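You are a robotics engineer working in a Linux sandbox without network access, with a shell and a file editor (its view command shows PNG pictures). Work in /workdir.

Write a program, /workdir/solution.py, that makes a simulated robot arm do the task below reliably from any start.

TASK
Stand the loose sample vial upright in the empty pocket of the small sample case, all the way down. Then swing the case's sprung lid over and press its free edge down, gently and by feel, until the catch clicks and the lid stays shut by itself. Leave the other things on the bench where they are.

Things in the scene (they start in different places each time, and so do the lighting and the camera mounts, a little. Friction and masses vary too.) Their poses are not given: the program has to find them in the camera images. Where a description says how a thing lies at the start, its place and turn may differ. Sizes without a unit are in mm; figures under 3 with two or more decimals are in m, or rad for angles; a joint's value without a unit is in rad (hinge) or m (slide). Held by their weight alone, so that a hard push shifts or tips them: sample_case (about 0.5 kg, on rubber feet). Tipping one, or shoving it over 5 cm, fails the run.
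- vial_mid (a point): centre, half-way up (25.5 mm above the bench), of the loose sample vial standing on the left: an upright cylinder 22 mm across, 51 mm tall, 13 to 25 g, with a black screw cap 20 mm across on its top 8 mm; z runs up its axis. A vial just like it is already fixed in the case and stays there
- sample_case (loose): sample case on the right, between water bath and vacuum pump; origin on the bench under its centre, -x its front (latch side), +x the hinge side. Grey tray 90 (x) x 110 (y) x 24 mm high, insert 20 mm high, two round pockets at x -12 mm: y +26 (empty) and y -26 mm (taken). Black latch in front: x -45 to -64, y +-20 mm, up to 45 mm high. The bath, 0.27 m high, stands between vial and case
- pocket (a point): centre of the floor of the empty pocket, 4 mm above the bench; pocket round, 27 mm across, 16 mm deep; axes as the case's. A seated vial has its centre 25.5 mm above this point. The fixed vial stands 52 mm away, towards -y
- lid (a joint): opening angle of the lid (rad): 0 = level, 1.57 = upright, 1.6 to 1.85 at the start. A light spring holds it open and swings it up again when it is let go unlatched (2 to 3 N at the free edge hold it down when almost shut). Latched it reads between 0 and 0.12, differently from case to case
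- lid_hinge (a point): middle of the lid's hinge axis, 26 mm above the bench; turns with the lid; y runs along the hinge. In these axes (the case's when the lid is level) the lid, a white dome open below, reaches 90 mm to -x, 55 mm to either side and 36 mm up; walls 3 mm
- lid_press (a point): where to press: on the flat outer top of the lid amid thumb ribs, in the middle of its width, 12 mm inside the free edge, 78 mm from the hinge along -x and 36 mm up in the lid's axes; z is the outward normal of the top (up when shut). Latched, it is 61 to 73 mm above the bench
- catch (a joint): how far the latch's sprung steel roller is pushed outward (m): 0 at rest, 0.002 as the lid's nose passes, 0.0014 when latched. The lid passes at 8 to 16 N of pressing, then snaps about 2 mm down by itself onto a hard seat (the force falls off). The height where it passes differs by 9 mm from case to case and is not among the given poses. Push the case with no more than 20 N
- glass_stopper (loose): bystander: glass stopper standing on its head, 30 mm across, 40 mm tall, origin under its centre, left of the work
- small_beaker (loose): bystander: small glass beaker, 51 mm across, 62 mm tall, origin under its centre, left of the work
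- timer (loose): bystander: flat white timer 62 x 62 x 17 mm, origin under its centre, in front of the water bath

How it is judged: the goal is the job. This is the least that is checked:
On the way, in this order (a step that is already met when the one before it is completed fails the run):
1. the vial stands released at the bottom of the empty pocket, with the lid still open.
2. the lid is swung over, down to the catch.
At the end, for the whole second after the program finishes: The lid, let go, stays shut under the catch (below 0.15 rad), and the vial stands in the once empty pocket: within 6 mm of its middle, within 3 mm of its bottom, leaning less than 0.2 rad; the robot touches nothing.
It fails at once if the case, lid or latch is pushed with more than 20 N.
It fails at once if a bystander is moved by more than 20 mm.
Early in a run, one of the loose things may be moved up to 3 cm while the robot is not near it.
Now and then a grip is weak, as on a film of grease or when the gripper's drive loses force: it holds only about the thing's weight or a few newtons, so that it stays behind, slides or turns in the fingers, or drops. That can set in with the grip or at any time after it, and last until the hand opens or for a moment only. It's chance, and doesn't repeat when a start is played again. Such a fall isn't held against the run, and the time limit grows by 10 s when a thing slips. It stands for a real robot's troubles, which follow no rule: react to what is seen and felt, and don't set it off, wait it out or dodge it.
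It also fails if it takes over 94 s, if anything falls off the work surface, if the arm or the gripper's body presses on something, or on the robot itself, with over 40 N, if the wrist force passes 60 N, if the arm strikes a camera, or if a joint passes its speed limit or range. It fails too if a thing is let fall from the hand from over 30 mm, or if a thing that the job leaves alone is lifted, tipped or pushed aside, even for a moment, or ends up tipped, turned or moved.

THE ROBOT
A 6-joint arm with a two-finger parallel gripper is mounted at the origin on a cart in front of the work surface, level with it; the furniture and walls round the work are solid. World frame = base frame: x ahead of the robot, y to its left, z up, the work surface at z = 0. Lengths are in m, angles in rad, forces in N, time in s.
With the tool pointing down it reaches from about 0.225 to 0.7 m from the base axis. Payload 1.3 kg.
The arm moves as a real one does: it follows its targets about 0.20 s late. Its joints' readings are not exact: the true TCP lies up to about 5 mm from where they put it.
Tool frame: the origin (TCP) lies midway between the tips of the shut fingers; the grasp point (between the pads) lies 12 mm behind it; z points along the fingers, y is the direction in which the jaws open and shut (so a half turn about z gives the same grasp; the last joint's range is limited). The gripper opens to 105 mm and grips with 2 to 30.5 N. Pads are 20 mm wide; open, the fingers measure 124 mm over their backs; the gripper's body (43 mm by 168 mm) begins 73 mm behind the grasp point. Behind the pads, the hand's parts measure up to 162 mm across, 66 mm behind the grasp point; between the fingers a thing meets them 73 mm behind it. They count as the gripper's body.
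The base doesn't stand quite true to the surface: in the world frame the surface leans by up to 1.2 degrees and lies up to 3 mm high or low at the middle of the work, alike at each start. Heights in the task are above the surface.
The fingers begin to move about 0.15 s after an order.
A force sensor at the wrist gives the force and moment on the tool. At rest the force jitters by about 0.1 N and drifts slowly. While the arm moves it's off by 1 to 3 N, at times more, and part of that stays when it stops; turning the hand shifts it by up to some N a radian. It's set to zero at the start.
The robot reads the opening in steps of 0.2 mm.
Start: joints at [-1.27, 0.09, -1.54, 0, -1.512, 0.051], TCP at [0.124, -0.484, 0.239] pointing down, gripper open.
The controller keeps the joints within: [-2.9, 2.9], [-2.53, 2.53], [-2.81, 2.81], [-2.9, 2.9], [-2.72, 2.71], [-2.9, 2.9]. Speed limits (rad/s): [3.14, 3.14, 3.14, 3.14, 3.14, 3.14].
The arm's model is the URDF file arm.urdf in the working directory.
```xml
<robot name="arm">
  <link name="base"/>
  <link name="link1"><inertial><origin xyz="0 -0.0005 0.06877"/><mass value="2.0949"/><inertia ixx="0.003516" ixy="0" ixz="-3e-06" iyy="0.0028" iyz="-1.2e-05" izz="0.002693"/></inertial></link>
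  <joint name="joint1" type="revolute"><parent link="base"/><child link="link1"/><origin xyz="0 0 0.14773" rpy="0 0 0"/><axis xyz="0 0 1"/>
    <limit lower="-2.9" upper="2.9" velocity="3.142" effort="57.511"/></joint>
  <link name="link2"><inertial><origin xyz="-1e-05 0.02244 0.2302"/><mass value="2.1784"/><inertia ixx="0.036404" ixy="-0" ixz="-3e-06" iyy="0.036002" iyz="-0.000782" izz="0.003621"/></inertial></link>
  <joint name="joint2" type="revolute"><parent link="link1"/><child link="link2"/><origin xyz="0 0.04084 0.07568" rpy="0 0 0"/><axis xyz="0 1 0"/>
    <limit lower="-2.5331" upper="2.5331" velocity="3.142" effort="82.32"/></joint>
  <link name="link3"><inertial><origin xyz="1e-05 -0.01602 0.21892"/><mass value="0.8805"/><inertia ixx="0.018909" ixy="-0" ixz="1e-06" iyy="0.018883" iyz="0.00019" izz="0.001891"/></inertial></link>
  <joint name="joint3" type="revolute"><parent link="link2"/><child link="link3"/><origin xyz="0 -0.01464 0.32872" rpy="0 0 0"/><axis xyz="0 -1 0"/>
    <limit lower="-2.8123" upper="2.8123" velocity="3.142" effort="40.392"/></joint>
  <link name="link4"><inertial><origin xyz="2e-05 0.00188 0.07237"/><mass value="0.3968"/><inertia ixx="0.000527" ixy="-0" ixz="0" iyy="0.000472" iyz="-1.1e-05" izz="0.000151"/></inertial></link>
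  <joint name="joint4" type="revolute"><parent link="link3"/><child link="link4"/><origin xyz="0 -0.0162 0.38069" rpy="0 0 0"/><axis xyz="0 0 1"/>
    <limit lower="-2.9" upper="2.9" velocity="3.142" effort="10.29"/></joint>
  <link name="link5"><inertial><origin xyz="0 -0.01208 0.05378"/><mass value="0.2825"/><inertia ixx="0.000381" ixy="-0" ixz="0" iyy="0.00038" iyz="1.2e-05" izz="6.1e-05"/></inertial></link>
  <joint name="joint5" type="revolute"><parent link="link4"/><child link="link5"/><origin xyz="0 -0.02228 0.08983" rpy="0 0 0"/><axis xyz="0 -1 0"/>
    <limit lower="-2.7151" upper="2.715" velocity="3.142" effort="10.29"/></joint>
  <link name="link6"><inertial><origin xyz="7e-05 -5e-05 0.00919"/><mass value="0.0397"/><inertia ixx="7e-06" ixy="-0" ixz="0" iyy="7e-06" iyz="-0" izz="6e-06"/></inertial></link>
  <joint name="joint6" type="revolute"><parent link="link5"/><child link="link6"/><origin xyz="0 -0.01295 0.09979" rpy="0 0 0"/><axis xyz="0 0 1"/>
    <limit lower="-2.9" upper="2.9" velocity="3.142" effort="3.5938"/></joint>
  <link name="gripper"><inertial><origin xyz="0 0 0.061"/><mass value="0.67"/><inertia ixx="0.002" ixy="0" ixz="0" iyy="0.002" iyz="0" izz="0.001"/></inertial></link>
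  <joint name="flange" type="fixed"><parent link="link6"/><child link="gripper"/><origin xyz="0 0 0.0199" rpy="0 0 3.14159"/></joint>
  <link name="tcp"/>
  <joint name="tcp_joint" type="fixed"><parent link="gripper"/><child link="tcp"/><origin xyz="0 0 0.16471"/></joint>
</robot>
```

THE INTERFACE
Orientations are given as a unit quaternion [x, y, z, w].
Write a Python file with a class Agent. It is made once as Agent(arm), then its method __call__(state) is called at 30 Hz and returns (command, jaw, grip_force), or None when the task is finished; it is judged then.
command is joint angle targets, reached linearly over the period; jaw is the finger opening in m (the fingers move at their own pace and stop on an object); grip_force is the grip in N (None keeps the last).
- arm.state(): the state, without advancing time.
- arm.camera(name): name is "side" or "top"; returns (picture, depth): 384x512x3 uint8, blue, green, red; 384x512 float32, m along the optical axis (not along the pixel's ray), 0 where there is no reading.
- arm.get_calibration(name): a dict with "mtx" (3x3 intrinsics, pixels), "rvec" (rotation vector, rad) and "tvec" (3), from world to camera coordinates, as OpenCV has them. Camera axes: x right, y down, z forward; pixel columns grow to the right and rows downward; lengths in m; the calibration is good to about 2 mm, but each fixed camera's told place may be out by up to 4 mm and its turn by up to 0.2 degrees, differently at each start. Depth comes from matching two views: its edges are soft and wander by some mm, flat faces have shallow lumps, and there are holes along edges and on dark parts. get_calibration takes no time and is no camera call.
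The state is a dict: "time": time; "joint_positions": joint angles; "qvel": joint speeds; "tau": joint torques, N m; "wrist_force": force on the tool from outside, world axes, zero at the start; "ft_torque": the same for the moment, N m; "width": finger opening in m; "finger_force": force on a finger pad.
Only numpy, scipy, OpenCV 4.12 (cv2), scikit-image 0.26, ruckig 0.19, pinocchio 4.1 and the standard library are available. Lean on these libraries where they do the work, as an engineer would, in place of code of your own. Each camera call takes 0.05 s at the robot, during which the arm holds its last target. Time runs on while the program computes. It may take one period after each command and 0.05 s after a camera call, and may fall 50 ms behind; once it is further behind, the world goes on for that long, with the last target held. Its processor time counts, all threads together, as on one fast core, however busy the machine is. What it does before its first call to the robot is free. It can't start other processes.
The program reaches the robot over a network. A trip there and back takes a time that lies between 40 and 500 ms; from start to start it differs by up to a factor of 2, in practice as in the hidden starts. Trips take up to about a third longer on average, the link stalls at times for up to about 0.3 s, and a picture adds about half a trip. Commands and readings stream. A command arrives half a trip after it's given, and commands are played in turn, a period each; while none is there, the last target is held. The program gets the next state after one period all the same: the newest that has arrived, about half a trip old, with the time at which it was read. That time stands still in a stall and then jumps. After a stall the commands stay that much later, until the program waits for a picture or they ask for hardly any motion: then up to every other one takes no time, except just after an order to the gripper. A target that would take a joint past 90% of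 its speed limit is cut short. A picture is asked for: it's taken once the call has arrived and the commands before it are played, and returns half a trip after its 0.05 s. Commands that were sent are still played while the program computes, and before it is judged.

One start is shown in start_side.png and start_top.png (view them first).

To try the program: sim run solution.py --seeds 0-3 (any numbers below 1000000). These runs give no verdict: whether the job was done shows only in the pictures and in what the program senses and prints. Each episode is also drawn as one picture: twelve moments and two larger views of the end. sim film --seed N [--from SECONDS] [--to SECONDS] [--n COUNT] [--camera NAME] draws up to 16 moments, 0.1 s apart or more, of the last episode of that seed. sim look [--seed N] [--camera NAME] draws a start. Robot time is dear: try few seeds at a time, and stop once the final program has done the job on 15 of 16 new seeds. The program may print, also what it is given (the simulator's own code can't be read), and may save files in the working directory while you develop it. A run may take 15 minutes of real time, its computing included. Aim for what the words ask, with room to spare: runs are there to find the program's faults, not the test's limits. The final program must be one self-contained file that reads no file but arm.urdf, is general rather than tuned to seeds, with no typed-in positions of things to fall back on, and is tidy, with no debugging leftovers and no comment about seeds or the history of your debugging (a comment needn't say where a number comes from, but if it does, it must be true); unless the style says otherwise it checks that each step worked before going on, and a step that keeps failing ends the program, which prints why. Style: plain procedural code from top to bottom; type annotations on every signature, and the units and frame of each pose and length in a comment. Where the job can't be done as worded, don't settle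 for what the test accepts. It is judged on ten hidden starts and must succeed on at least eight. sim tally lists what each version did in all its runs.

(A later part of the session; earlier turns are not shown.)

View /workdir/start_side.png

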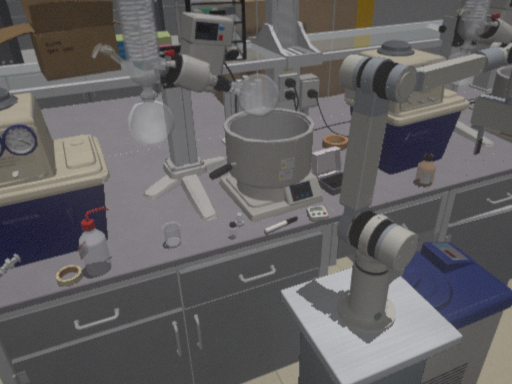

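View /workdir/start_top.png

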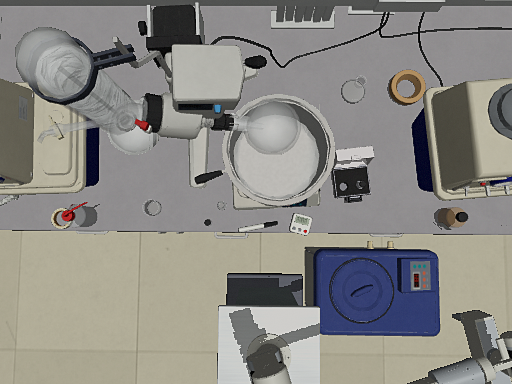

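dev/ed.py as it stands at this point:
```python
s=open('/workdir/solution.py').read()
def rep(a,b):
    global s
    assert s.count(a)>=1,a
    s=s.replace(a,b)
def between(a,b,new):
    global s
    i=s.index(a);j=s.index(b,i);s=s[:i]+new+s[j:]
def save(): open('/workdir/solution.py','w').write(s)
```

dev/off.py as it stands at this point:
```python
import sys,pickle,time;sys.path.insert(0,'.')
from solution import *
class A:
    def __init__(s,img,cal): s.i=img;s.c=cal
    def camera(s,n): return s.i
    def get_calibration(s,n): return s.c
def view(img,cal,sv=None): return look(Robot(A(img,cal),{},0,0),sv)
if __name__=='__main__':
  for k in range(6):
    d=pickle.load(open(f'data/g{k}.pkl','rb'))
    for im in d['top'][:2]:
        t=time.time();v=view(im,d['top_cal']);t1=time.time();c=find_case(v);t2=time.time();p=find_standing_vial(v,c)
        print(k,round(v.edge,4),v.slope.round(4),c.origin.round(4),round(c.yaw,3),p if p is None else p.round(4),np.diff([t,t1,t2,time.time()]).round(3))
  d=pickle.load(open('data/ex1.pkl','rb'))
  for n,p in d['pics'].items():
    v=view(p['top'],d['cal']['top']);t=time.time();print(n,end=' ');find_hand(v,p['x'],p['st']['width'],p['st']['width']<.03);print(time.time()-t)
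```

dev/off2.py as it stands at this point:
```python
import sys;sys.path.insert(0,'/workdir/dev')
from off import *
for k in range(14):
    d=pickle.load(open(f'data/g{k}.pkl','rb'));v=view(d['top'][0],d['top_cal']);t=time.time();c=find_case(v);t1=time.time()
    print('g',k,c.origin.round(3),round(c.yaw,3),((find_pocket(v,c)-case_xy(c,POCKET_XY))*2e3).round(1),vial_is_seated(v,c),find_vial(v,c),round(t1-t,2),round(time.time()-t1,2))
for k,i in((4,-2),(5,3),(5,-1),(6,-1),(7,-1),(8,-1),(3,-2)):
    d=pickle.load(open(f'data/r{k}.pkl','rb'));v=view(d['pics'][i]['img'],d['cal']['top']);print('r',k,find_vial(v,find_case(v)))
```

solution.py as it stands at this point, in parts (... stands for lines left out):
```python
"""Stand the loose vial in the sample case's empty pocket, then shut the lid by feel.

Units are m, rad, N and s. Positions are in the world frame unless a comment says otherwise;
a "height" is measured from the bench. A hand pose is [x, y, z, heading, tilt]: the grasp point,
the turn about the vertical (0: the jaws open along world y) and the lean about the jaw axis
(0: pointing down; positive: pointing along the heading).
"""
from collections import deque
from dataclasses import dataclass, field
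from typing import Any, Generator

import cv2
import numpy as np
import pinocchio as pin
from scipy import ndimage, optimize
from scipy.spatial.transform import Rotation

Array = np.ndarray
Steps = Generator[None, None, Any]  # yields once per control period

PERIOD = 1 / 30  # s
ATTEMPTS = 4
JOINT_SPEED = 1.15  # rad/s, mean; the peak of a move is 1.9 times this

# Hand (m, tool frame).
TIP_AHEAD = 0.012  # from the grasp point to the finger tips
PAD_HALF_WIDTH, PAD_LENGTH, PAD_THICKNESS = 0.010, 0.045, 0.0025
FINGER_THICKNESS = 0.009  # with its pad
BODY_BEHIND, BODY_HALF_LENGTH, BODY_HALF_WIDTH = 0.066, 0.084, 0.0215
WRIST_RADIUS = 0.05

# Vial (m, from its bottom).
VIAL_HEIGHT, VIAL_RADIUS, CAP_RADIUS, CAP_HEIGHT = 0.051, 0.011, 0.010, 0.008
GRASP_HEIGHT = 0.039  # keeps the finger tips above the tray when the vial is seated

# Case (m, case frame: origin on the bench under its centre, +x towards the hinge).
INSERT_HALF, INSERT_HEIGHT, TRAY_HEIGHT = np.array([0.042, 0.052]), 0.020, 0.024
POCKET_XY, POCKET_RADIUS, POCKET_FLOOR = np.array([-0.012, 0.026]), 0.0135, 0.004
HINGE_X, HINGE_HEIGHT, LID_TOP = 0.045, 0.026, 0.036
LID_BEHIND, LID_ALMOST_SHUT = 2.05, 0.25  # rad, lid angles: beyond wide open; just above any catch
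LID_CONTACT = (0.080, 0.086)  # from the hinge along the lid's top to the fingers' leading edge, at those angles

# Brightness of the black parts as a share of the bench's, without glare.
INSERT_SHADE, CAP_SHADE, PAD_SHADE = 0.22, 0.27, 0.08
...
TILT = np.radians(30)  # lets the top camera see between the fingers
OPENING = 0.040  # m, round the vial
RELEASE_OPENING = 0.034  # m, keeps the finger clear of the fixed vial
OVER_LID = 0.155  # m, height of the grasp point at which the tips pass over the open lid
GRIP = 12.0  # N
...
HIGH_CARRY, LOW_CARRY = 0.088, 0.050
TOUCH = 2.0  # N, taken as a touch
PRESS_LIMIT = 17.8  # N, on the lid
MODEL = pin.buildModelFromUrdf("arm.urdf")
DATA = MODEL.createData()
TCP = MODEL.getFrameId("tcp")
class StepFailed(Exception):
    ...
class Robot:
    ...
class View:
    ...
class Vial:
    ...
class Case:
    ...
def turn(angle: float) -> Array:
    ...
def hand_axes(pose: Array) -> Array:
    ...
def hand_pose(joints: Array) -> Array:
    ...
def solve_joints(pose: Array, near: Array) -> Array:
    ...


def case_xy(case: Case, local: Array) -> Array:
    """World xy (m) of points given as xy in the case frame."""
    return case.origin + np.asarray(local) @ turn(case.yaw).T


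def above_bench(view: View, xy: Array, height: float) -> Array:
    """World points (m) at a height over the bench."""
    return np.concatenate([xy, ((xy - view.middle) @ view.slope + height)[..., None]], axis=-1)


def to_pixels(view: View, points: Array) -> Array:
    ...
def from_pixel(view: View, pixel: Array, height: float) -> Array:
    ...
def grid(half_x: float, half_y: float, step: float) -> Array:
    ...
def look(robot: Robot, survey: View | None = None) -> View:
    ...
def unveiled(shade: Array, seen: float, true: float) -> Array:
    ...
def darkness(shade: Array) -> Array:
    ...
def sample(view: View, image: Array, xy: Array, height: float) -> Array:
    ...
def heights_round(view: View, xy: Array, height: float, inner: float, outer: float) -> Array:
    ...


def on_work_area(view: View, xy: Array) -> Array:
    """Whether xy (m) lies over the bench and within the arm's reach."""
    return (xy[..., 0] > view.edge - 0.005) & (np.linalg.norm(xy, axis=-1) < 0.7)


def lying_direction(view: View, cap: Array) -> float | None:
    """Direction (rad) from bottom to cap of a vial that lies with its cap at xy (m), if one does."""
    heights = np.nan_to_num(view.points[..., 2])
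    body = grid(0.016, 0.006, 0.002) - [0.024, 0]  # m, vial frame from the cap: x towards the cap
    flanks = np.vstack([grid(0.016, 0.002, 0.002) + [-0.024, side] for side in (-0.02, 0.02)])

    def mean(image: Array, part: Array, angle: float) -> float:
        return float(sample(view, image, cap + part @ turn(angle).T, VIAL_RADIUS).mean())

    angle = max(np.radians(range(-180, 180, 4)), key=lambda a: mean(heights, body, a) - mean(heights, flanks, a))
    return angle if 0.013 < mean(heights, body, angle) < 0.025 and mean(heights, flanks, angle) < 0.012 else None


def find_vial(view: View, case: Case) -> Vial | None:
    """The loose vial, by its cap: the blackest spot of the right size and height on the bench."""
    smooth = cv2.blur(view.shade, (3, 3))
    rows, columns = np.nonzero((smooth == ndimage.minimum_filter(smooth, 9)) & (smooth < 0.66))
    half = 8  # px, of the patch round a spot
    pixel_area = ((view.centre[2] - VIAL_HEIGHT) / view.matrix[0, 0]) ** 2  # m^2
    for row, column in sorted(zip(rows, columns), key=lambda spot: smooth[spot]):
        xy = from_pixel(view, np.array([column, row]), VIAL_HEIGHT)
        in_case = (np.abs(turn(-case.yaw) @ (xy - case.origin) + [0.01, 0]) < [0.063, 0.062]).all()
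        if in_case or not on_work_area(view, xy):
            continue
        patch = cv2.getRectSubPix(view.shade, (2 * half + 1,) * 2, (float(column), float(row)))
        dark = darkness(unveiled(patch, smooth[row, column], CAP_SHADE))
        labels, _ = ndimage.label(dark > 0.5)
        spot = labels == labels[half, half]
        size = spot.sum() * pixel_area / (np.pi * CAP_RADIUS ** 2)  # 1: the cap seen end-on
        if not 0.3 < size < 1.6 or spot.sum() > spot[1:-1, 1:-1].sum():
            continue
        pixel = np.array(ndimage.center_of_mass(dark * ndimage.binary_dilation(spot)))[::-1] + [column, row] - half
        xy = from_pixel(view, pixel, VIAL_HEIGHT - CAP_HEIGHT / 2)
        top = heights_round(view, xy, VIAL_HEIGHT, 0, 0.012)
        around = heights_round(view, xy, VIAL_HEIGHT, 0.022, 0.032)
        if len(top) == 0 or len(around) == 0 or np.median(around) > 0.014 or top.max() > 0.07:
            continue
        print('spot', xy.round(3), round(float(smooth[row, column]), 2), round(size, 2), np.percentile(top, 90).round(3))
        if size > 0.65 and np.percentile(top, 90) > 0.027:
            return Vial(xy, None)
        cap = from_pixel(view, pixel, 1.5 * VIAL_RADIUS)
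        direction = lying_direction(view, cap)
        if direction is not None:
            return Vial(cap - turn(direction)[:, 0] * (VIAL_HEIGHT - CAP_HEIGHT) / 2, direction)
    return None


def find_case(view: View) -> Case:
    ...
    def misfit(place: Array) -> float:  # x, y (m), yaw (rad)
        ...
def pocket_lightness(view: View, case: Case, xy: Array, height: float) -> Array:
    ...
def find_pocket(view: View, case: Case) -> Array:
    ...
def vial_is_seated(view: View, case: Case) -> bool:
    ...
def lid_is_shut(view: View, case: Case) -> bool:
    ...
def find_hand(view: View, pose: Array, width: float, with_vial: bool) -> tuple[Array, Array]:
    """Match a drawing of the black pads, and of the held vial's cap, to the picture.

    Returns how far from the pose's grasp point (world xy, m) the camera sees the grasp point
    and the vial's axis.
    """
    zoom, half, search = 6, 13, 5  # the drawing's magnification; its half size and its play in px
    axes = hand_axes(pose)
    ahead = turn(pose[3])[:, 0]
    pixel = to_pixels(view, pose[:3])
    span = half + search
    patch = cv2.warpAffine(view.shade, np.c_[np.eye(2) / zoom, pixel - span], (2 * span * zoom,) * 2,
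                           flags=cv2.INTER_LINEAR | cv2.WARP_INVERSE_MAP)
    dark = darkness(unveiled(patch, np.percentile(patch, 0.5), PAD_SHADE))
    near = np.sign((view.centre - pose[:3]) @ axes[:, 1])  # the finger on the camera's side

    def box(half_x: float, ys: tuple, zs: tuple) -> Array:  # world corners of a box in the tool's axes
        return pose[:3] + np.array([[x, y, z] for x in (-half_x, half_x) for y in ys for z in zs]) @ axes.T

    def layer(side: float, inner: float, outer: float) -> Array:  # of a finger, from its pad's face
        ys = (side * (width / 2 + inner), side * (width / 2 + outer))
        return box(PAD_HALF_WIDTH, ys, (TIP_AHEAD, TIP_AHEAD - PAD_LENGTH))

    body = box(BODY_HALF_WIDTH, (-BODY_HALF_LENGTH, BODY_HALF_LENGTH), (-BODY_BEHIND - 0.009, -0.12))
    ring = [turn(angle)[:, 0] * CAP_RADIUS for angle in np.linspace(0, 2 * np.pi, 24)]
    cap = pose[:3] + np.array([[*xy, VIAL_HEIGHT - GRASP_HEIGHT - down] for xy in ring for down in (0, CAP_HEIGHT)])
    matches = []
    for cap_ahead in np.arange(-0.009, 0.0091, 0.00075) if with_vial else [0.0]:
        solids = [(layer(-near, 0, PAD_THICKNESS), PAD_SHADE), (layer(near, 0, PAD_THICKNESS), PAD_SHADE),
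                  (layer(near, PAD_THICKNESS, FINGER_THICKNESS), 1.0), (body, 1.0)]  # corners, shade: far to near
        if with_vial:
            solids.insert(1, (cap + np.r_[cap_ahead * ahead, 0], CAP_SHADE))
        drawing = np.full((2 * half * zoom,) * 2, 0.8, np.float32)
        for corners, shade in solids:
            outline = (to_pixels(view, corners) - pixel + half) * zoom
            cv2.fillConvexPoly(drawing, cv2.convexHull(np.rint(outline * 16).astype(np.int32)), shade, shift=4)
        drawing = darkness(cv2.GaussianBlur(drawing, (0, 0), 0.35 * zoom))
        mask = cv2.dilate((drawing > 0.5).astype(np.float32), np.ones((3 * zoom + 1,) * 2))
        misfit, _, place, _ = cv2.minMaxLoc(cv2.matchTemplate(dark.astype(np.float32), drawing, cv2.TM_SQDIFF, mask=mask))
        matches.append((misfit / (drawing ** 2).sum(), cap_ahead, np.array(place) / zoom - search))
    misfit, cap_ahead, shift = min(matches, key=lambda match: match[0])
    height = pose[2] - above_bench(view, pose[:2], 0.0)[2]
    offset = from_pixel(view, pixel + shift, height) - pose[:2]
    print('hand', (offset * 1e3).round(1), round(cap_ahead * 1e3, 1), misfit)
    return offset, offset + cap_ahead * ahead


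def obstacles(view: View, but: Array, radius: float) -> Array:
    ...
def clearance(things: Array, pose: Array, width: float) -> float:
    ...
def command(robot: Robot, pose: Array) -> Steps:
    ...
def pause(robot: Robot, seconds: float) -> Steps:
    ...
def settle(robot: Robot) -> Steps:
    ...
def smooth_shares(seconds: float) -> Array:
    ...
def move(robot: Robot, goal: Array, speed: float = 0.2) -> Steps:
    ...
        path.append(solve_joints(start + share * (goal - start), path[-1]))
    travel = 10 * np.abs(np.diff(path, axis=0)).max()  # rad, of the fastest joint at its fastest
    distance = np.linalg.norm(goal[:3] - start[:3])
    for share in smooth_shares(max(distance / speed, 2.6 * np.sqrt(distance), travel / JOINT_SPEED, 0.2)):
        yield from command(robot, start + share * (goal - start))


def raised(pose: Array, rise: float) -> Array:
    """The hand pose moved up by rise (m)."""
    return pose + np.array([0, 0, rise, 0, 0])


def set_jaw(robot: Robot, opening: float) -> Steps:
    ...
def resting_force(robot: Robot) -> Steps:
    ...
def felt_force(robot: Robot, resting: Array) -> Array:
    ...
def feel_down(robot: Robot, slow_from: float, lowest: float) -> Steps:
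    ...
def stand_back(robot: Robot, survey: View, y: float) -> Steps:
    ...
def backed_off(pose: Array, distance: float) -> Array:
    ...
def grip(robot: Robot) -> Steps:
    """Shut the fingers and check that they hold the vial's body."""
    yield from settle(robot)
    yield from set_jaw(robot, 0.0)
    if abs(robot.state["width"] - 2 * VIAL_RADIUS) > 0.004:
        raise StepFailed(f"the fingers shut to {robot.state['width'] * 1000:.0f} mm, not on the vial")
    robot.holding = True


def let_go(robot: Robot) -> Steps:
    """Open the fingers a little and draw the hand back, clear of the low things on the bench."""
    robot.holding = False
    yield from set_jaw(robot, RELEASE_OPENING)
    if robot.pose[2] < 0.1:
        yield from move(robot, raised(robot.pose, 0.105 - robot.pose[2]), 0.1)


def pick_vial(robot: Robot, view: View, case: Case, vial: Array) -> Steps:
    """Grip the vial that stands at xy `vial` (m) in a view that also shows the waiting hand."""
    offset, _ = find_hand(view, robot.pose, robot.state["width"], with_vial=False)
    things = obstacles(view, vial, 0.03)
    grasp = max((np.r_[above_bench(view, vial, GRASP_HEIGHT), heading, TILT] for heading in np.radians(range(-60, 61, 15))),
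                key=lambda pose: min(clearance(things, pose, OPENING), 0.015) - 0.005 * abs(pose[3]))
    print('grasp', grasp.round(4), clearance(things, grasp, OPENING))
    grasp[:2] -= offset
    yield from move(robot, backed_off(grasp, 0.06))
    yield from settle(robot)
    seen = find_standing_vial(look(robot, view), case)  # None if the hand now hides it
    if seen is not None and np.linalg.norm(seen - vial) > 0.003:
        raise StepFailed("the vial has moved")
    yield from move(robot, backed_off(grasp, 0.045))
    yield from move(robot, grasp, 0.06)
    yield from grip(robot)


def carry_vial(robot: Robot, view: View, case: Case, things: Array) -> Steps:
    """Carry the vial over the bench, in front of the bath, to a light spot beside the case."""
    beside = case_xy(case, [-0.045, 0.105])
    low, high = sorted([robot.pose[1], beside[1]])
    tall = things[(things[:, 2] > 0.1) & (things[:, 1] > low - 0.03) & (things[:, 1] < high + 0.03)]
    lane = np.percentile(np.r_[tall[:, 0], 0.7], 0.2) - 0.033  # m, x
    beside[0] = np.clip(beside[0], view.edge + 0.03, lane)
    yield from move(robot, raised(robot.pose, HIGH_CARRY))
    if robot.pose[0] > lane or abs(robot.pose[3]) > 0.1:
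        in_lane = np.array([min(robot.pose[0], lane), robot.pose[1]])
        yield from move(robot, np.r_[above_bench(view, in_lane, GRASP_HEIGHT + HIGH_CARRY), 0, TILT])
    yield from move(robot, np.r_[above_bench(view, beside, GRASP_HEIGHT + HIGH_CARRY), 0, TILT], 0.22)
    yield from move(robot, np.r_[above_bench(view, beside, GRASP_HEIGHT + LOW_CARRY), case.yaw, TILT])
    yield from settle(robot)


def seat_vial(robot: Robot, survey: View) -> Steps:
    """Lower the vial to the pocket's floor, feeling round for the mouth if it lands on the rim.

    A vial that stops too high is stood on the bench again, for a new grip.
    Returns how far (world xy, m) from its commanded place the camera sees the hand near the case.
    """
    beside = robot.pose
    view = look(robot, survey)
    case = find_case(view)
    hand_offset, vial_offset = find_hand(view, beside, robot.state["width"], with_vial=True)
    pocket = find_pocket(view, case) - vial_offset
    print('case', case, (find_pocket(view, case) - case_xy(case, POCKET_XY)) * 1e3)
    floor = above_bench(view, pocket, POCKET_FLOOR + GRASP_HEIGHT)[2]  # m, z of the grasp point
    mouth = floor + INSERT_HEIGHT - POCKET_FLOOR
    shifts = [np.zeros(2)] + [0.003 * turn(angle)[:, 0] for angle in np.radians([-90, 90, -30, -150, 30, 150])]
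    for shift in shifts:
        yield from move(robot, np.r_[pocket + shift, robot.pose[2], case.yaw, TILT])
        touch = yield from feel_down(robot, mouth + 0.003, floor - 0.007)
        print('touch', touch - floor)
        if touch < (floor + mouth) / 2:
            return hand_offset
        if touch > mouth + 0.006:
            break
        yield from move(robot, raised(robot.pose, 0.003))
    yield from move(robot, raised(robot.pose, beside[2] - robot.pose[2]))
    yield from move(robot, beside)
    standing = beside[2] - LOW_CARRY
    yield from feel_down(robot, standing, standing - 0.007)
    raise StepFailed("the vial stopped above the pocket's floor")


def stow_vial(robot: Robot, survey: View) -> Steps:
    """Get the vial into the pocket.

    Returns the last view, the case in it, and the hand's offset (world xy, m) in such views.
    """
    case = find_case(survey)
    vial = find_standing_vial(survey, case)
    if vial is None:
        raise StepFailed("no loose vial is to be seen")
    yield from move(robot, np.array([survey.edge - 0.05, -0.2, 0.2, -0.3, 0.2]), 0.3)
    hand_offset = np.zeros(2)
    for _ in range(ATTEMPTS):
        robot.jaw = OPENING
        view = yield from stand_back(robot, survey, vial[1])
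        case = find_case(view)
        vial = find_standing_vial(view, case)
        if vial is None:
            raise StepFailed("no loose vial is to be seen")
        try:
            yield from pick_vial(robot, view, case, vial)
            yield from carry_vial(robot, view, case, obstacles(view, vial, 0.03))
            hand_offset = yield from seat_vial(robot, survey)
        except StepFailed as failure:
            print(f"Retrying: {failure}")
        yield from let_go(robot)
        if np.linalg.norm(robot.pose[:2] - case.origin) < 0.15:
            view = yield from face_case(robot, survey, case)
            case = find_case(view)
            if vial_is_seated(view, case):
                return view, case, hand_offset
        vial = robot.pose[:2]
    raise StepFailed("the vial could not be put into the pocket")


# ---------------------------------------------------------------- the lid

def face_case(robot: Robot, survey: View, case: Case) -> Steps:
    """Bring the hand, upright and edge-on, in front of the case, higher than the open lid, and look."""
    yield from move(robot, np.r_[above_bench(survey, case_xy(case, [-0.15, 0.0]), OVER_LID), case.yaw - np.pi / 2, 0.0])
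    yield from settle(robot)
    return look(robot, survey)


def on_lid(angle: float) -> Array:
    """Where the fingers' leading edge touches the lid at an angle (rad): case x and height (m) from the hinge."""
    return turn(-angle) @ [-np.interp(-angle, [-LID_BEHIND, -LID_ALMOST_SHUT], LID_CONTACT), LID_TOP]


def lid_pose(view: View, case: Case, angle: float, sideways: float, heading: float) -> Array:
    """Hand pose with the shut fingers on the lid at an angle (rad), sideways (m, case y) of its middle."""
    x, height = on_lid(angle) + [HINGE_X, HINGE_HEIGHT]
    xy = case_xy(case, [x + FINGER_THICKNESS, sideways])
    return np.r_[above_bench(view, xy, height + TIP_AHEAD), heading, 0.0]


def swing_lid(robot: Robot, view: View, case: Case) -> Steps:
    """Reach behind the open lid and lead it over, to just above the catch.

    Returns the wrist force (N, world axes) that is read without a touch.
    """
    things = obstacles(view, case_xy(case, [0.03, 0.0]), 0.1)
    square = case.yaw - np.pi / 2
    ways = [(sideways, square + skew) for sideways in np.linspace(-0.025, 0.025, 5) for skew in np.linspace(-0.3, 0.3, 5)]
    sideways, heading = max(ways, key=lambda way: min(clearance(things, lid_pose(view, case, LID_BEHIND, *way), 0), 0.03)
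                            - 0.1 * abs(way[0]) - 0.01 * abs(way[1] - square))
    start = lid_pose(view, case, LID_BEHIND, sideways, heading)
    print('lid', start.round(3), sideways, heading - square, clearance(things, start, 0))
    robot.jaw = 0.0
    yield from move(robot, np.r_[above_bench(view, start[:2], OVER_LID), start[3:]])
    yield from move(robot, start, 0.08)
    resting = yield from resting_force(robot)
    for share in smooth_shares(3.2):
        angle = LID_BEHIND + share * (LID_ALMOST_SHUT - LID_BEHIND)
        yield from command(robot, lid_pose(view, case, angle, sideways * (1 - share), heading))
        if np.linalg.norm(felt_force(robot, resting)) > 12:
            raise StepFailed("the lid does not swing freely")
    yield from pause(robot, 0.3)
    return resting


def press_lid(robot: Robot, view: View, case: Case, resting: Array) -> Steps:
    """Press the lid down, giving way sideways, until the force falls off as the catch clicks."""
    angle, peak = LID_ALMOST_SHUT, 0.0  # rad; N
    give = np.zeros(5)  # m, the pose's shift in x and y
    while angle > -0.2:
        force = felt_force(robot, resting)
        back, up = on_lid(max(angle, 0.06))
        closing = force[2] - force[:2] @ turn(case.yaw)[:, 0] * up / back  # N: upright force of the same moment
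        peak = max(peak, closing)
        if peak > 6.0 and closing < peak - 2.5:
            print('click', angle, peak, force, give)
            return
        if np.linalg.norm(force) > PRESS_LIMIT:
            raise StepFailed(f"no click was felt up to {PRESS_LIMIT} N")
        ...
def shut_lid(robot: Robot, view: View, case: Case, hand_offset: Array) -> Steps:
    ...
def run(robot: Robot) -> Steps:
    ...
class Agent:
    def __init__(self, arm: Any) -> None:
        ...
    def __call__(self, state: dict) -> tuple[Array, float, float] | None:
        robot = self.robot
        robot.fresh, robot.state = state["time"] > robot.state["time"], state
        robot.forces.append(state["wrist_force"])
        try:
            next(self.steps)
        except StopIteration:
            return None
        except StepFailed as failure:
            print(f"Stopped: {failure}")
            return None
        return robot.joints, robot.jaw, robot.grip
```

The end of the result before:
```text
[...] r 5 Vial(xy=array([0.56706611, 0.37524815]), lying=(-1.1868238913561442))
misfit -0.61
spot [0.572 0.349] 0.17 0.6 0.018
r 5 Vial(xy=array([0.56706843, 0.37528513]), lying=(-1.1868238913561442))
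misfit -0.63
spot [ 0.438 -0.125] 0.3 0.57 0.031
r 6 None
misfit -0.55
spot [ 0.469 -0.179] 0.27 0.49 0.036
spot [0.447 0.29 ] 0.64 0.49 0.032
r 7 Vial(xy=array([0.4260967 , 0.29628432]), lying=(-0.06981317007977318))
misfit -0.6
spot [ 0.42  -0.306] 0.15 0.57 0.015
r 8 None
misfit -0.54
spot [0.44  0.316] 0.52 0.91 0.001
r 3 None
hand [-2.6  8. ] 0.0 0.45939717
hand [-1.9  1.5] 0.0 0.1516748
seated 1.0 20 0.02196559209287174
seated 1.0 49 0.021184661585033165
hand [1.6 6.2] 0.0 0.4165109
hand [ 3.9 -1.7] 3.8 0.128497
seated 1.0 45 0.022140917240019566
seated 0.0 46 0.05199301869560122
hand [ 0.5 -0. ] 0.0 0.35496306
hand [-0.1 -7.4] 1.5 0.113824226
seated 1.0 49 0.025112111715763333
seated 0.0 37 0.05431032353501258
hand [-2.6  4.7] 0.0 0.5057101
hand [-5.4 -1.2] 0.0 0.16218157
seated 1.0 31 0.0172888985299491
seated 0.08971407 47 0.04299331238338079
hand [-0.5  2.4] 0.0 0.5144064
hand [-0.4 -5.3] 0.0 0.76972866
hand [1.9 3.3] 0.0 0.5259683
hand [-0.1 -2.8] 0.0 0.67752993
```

```bash
cd /workdir; python3 - <<'E'
import sys;sys.path.insert(0,'dev')
from ed import *
between("def lying_direction","def find_vial",'''def lying_direction(view: View, cap: Array, across: Array) -> float | None:
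    """Direction (rad) from bottom to cap of a vial that lies with its cap at xy (m), if one does.

    `across` (world xy) runs along the long side of the cap's outline.
    """
    heights = np.nan_to_num(view.points[..., 2])
    body = grid(0.016, 0.006, 0.002) - [0.024, 0]  # m, vial frame from the cap: x towards the cap
    flanks = np.vstack([grid(0.016, 0.002, 0.002) + [-0.024, side] for side in (-0.02, 0.02)])

    def mean(part: Array, angle: float) -> float:
        return float(sample(view, heights, cap + part @ turn(angle).T, VIAL_RADIUS).mean())

    square = np.arctan2(across[0], -across[1])
    angle = max((square + half_turn + skew for half_turn in (0, np.pi) for skew in np.linspace(-0.1, 0.1, 5)),
                key=lambda a: mean(body, a) - mean(flanks, a))
    print('lying', angle, mean(body, angle), mean(flanks, angle))
    return angle if mean(flanks, angle) + 0.004 < mean(body, angle) < 0.025 else None


''')
between("        pixel = np.array(ndimage.center_of_mass(dark *","        xy = from_pixel(view, pixel, VIAL_HEIGHT - CAP",'''        moments = cv2.moments((dark * ndimage.binary_dilation(spot)).astype(np.float32))
        pixel = np.array([moments["m10"], moments["m01"]]) / moments["m00"] + [column, row] - half
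''')
between("        cap = from_pixel(view, pixel, 1.5","    return None\n\n\ndef find_case",'''        if size < 0.85 and smooth[row, column] < 0.5:
            long_side = turn(np.arctan2(2 * moments["mu11"], moments["mu20"] - moments["mu02"]) / 2)[:, 0]
            cap, aside = (from_pixel(view, point, VIAL_RADIUS) for point in (pixel, pixel + long_side))
            direction = lying_direction(view, cap, aside - cap)
            if direction is not None:
                return Vial(cap - turn(direction)[:, 0] * (VIAL_HEIGHT - CAP_HEIGHT) / 2, direction)
''')
rep('''    print('hand', (offset * 1e3).round(1), round(cap_ahead * 1e3, 1), misfit)
''','''    print('hand', (offset * 1e3).round(1), round(cap_ahead * 1e3, 1), misfit)
    if misfit > 0.65:
        return np.zeros(2), np.zeros(2)
''')
rep('''    and the vial's axis.
''','''    and the vial's axis; zeros if the background hides the pads.
''')
between("def move(","def raised(",'''def joint_path(joints: Array, poses: list[Array]) -> Array:
    """Joint angles (rad), from `joints` on, at tenths of the straight lines between the hand poses."""
    path = [joints]
    for start, goal in zip(poses, poses[1:]):
        for share in np.linspace(0.1, 1, 10):
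            path.append(solve_joints(start + share * (goal - start), path[-1]))
    return np.array(path)


def is_easy(joints: Array, poses: list[Array]) -> bool:
    """Whether the arm can follow the hand poses without folding up tightly or flipping its wrist."""
    try:
        path = joint_path(joints, poses)
    except StepFailed:
        return False
    return np.abs(path[:, 2]).max() < 2.6 and np.abs(path[:, 4]).min() > 0.2


def move(robot: Robot, goal: Array, speed: float = 0.2) -> Steps:
    """Move in a straight line to a hand pose, at a mean speed (m/s) at most."""
    start = robot.pose
    travel = 10 * np.abs(np.diff(joint_path(robot.joints, [start, goal]), axis=0)).max()  # rad, fastest joint
    distance = np.linalg.norm(goal[:3] - start[:3])
    for share in smooth_shares(max(distance / speed, 2.6 * np.sqrt(distance), travel / JOINT_SPEED, 0.2)):
        yield from command(robot, start + share * (goal - start))


''')
rep('''not on the vial")
''','''not on the vial")
    if robot.state["finger_force"] < 0.5 * GRIP:
        raise StepFailed("the grip is weak")
''')
between("def let_go","# ---------------------------------------------------------------- the lid",'''def let_go(robot: Robot) -> Steps:
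    """Open the fingers a little and lift the hand clear of the low things on the bench."""
    robot.holding = False
    yield from set_jaw(robot, max(robot.jaw, RELEASE_OPENING))
    if robot.pose[2] < 0.1:
        yield from move(robot, raised(robot.pose, 0.105 - robot.pose[2]), 0.1)


def pick_vial(robot: Robot, view: View, case: Case, vial: Vial) -> Steps:
    """Grip the standing vial; the view also shows the waiting hand."""
    offset, _ = find_hand(view, robot.pose, robot.state["width"], with_vial=False)
    things = obstacles(view, vial.xy, 0.03)
    grasp = max((np.r_[above_bench(view, vial.xy, GRASP_HEIGHT), heading, TILT] for heading in np.radians(range(-60, 61, 15))),
                key=lambda pose: min(clearance(things, pose, OPENING), 0.012) - 0.005 * abs(pose[3]))
    print('grasp', grasp.round(4), clearance(things, grasp, OPENING))
    grasp[:2] -= offset
    yield from move(robot, backed_off(grasp, 0.06))
    yield from settle(robot)
    seen = find_vial(look(robot, view), case)  # the hand may now hide it
    if seen is not None and seen.lying is None and 0.004 < np.linalg.norm(seen.xy - vial.xy) < 0.04:
        raise StepFailed("the vial has moved")
    yield from move(robot, backed_off(grasp, 0.045))
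    yield from move(robot, grasp, 0.06)
    yield from grip(robot)


def plan_standing_up(robot: Robot, view: View, vial: Vial) -> tuple[list[Array], list[Array], float]:
    """Find a slanted grip on the lying vial, from which a quarter turn about the jaws stands it up.

    The jaws may be askew to the vial, which they turn into line as they shut.
    Returns the hand poses to above the grip, those from there to above a free spot, and the opening (m).
    """
    things = obstacles(view, vial.xy, 0.036)
    front = np.r_[view.edge - 0.05, np.clip(vial.xy[1], -0.3, 0.3), 0.26]  # m, with room to turn the hand
    spots = sorted((np.array([view.edge + 0.055, y]) for y in np.arange(-0.4, 0.41, 0.03)),
                   key=lambda xy: abs(xy[1] - vial.xy[1]))
    spots = [xy for xy in spots if np.linalg.norm(things[:, :2] - xy, axis=1).min() > 0.04]
    for skew, slant, cap_side in itertools.product(np.radians([0, 20, -20, 40, -40]), np.radians([45, 60, 30]), (1, -1)):
        heading = (vial.lying + skew + (cap_side < 0) * np.pi + np.pi) % (2 * np.pi) - np.pi
        tilt, end_tilt = -cap_side * slant, cap_side * (np.pi / 2 - slant)
        opening = OPENING + 0.008 + 0.04 * abs(np.sin(skew))
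        xy = vial.xy + cap_side * turn(heading)[:, 0] * (LYING_GRIP - VIAL_HEIGHT / 2)
        grasp = np.r_[above_bench(view, xy, LYING_GRIP_HEIGHT), heading, tilt]
        to_grip = [raised(robot.pose, 0.08), raised(grasp, 0.15), raised(grasp, 0.02)]
        if abs(heading) > 2.0 or clearance(things, grasp, opening) < 0.004 or not is_easy(robot.joints, [robot.pose, *to_grip]):
            continue
        joints = joint_path(robot.joints, [robot.pose, *to_grip])[-1]
        for spot, end_heading in itertools.product(spots[:6], heading + np.radians([0, 45, -45, 90, -90])):
            down = np.r_[above_bench(view, spot, LYING_GRIP), end_heading, end_tilt]
            to_spot = [raised(grasp, 0.15), np.r_[front, (heading + end_heading) / 2, (tilt + end_tilt) / 2],
                       raised(down, 0.15), raised(down, 0.02)]
            if clearance(things, down, OPENING) > 0.01 and is_easy(joints, [to_grip[-1], *to_spot]):
                return to_grip, to_spot, opening
    raise StepFailed("the vial lies where the hand cannot get at it")


def stand_vial_up(robot: Robot, view: View, vial: Vial) -> Steps:
    """Pick up the lying vial and stand it on a free spot of the bench."""
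    offset, _ = find_hand(view, robot.pose, robot.state["width"], with_vial=False)
    to_grip, to_spot, robot.jaw = plan_standing_up(robot, view, vial)
    print('plan', np.round(to_grip, 3), np.round(to_spot, 3), robot.jaw)
    for pose in to_grip:
        yield from move(robot, pose - np.r_[offset, 0, 0, 0])
    yield from feel_down(robot, robot.pose[2] - 0.012, robot.pose[2] - 0.028)
    yield from move(robot, raised(robot.pose, 0.002))
    yield from grip(robot)
    for pose in to_spot:
        yield from move(robot, pose)
    yield from feel_down(robot, robot.pose[2] - 0.012, robot.pose[2] - 0.032)


def carry_vial(robot: Robot, view: View, case: Case, vial: Vial) -> Steps:
    """Carry the vial over the bench, in front of the bath, to a light spot by the case's pocket."""
    things = obstacles(view, vial.xy, 0.03)
    things = things[things[:, 2] > 0.075]
    spots = case_xy(case, [[-0.097, 0.05], [-0.09, 0.08], [-0.065, 0.1], [-0.045, 0.105], [-0.02, 0.105]])
    spot = next((xy for xy in spots if xy[0] > view.edge + 0.035), spots[-1])
    ends = np.array([spot, case_xy(case, POCKET_XY)])
    way = above_bench(view, np.linspace(*ends, 3), np.array([LOW_CARRY, LOW_CARRY, 0]) + GRASP_HEIGHT)
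    heading = max(case.yaw + np.radians([0, 10, -10, 20, 30, 40]),
                  key=lambda h: min(0.02, *(clearance(things, np.r_[point, h, TILT], OPENING) for point in way))
                  - 0.005 * abs(h - case.yaw))
    print('insert heading', heading - case.yaw, [clearance(things, np.r_[point, heading, TILT], OPENING) for point in way], spot)
    low, high = sorted([robot.pose[1], spot[1]])
    passed = things[(things[:, 1] > low - 0.03) & (things[:, 1] < high + 0.03)]
    lane = np.percentile(np.r_[passed[:, 0], 0.7], 0.2) - 0.033  # m, x
    entry, leave = (above_bench(view, np.array([min(x, lane), y]), GRASP_HEIGHT + HIGH_CARRY) for x, y in (robot.pose[:2], spot))
    yield from move(robot, raised(robot.pose, HIGH_CARRY))
    if robot.pose[0] > lane or abs(robot.pose[3]) > 0.1:
        yield from move(robot, np.r_[entry, 0, TILT])
    yield from move(robot, np.r_[leave, 0, TILT], 0.22)
    yield from move(robot, np.r_[way[0], heading, TILT])
    yield from settle(robot)


def seat_vial(robot: Robot, survey: View) -> Steps:
    """Lower the vial to the pocket's floor, feeling round for the mouth if it lands on the rim.

    A vial that keeps stopping too high is stood on the bench again, for a new grip.
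    Returns how far (world xy, m) from its commanded place the camera sees the hand near the case.
    """
    beside = robot.pose
    view = look(robot, survey)
    case = find_case(view)
    hand_offset, vial_offset = find_hand(view, beside, robot.state["width"], with_vial=True)
    pocket = find_pocket(view, case) - vial_offset
    print('case', case, (find_pocket(view, case) - case_xy(case, POCKET_XY)) * 1e3)
    floor = above_bench(view, pocket, POCKET_FLOOR + GRASP_HEIGHT)[2]  # m, z of the grasp point
    mouth = floor + INSERT_HEIGHT - POCKET_FLOOR
    for shift in [np.zeros(2)] + [0.003 * turn(angle)[:, 0] for angle in np.radians([-90, 90, -30, -150, 30, 150])]:
        yield from move(robot, np.r_[pocket + shift, robot.pose[2:]])
        touch = yield from feel_down(robot, mouth + 0.003, floor - 0.007)
        print('touch', touch - floor)
        if touch < (floor + mouth) / 2:
            return hand_offset
        if touch > mouth + 0.006:
            break
        yield from move(robot, raised(robot.pose, 0.003))
    yield from move(robot, raised(robot.pose, beside[2] - robot.pose[2]))
    yield from move(robot, beside)
    standing = beside[2] - LOW_CARRY
    yield from feel_down(robot, standing, standing - 0.007)
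    raise StepFailed("the vial stopped above the pocket's floor")


def stow_vial(robot: Robot, survey: View) -> Steps:
    """Get the vial into the pocket.

    Returns the last view, the case in it, and the hand's offset (world xy, m) in such views.
    """
    vial = find_vial(survey, find_case(survey))
    if vial is None:
        raise StepFailed("no loose vial is to be seen")
    yield from move(robot, np.array([survey.edge - 0.05, -0.2, 0.2, -0.3, 0.2]), 0.3)
    wait_y, hand_offset = vial.xy[1], np.zeros(2)
    for _ in range(ATTEMPTS):
        robot.jaw = OPENING
        view = yield from stand_back(robot, survey, wait_y)
        case = find_case(view)
        vial = find_vial(view, case)
        if vial is None:
            raise StepFailed("no loose vial is to be seen")
        try:
            if vial.lying is None:
                yield from pick_vial(robot, view, case, vial)
                yield from carry_vial(robot, view, case, vial)
                hand_offset = yield from seat_vial(robot, survey)
            else:
                yield from stand_vial_up(robot, view, vial)
        except StepFailed as failure:
            print(f"Starting again: {failure}")
        yield from let_go(robot)
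        wait_y = robot.pose[1]
        if np.linalg.norm(robot.pose[:2] - case_xy(case, POCKET_XY)) < 0.05:
            view = yield from face_case(robot, survey, case)
            case = find_case(view)
            if vial_is_seated(view, case):
                return view, case, hand_offset
    raise StepFailed("the vial could not be put into the pocket")


''')
rep("from collections import deque","import itertools\nfrom collections import deque")
rep("ATTEMPTS = 4","ATTEMPTS = 5")
rep("\n# Case (m, case","LYING_GRIP = 0.031  # along a lying vial\nLYING_GRIP_HEIGHT = 0.0155  # above the bench, at which the slanted fingers' corners touch it\n\n# Case (m, case")
rep("def above_bench(view: View, xy: Array, height: float)","def above_bench(view: View, xy: Array, height: float | Array)")
save()
E
python3 dev/off2.py 2>&1| sed 's/np.float64//g' | tail -26
cat > dev/plans.py <<'E'
import sys,io,contextlib;sys.path.insert(0,'/workdir/dev')
from off import *
d=pickle.load(open('data/r8.pkl','rb'));v=view(d['pics'][1]['img'],d['cal']['top']);q0=d['pics'][1]['st']['joint_positions'];p0=hand_pose(q0)
v.points[np.linalg.norm(v.points[...,:2]-[.43,.184],axis=-1)<.03,2]=0
T=0
for x,y in [(.5,.4),(.46,.3),(.43,.13),(.44,.05),(.435,-.02),(.43,-.18),(.43,-.24),(.42,-.31)]:
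    pose=np.array([v.edge-.04,y,.13,0,TILT]);q=joint_path(q0,[p0,pose])[-1];row=''
    for a in range(-180,180,30):
        t=time.time()
        try: g,s,o=plan_standing_up(Robot(0,{},q,pose),v,Vial(np.array([x,y]),np.radians(a)));row+=f' {np.degrees(g[-1][3]):4.0f}/{np.degrees(g[-1][4]):3.0f}'
        except StepFailed: row+='     -   '
        T=max(T,time.time()-t)
    print(x,y,row)
print(T)
E
python3 dev/plans.py
```

```text
misfit -0.58
spot [ 0.43  -0.249] 0.22 0.93 0.043
r 4 Vial(xy=array([ 0.43026561, -0.24927855]), lying=None)
misfit -0.61
spot [0.572 0.349] 0.17 0.6 0.02
lying -1.0729181050317729 0.01683104603345635 0.002298359564639414
r 5 Vial(xy=array([0.5655016 , 0.37541005]), lying=(-1.0729181050317729))
misfit -0.61
spot [0.572 0.349] 0.17 0.6 0.018
lying -1.1276214312802237 0.014287411269066342 0.0008609524621581727
r 5 Vial(xy=array([0.56655216, 0.3759804 ]), lying=(-1.1276214312802237))
misfit -0.63
spot [ 0.438 -0.125] 0.3 0.57 0.031
lying -1.4202019029674877 0.03140048356090632 0.00819229409539096
r 6 None
misfit -0.55
spot [ 0.469 -0.179] 0.27 0.49 0.036
lying 1.72747904297468 0.024215877798936462 -0.0003665152382367071
r 7 Vial(xy=array([ 0.47332099, -0.20632347]), lying=(1.72747904297468))
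misfit -0.6
spot [ 0.42  -0.306] 0.15 0.57 0.015
lying 4.670796864864791 0.013949417450710017 -0.0017039986574902744
r 8 Vial(xy=array([ 0.42108569, -0.29377242]), lying=(4.670796864864791))
misfit -0.54
spot [0.44  0.316] 0.52 0.91 0.001
r 3 None
0.5 0.4      -        -        -        -        -        -        -        -        -        -        -        -   
0.46 0.3      -        -        -        -        -        -        -        -        -        -        -        -   
0.43 0.13   -20/ 45  -10/ 45     -        -        -        -        -        -     100/-45   90/-45  -60/ 45  -10/ 45
0.44 0.05      -        -        -        -        -        -        -        -        -        -        -        -   
0.435 -0.02      -        -        -        -        -        -        -        -        -        -        -        -   
0.43 -0.18     0/ 60   30/ 45   60/ 60  -90/-45 -100/-45     -        -        -        -        -        -     -10/ 60
0.43 -0.24     0/ 60   30/ 45 -100/-30  -90/-30  -60/-30  -50/-30  -40/-30     -        -        -     -20/ 60  -10/ 45
0.42 -0.31     0/ 60   30/ 45   60/ 60     -        -        -        -        -      60/-30   90/-45  -60/ 45  -10/ 45
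1.8557698726654053
```

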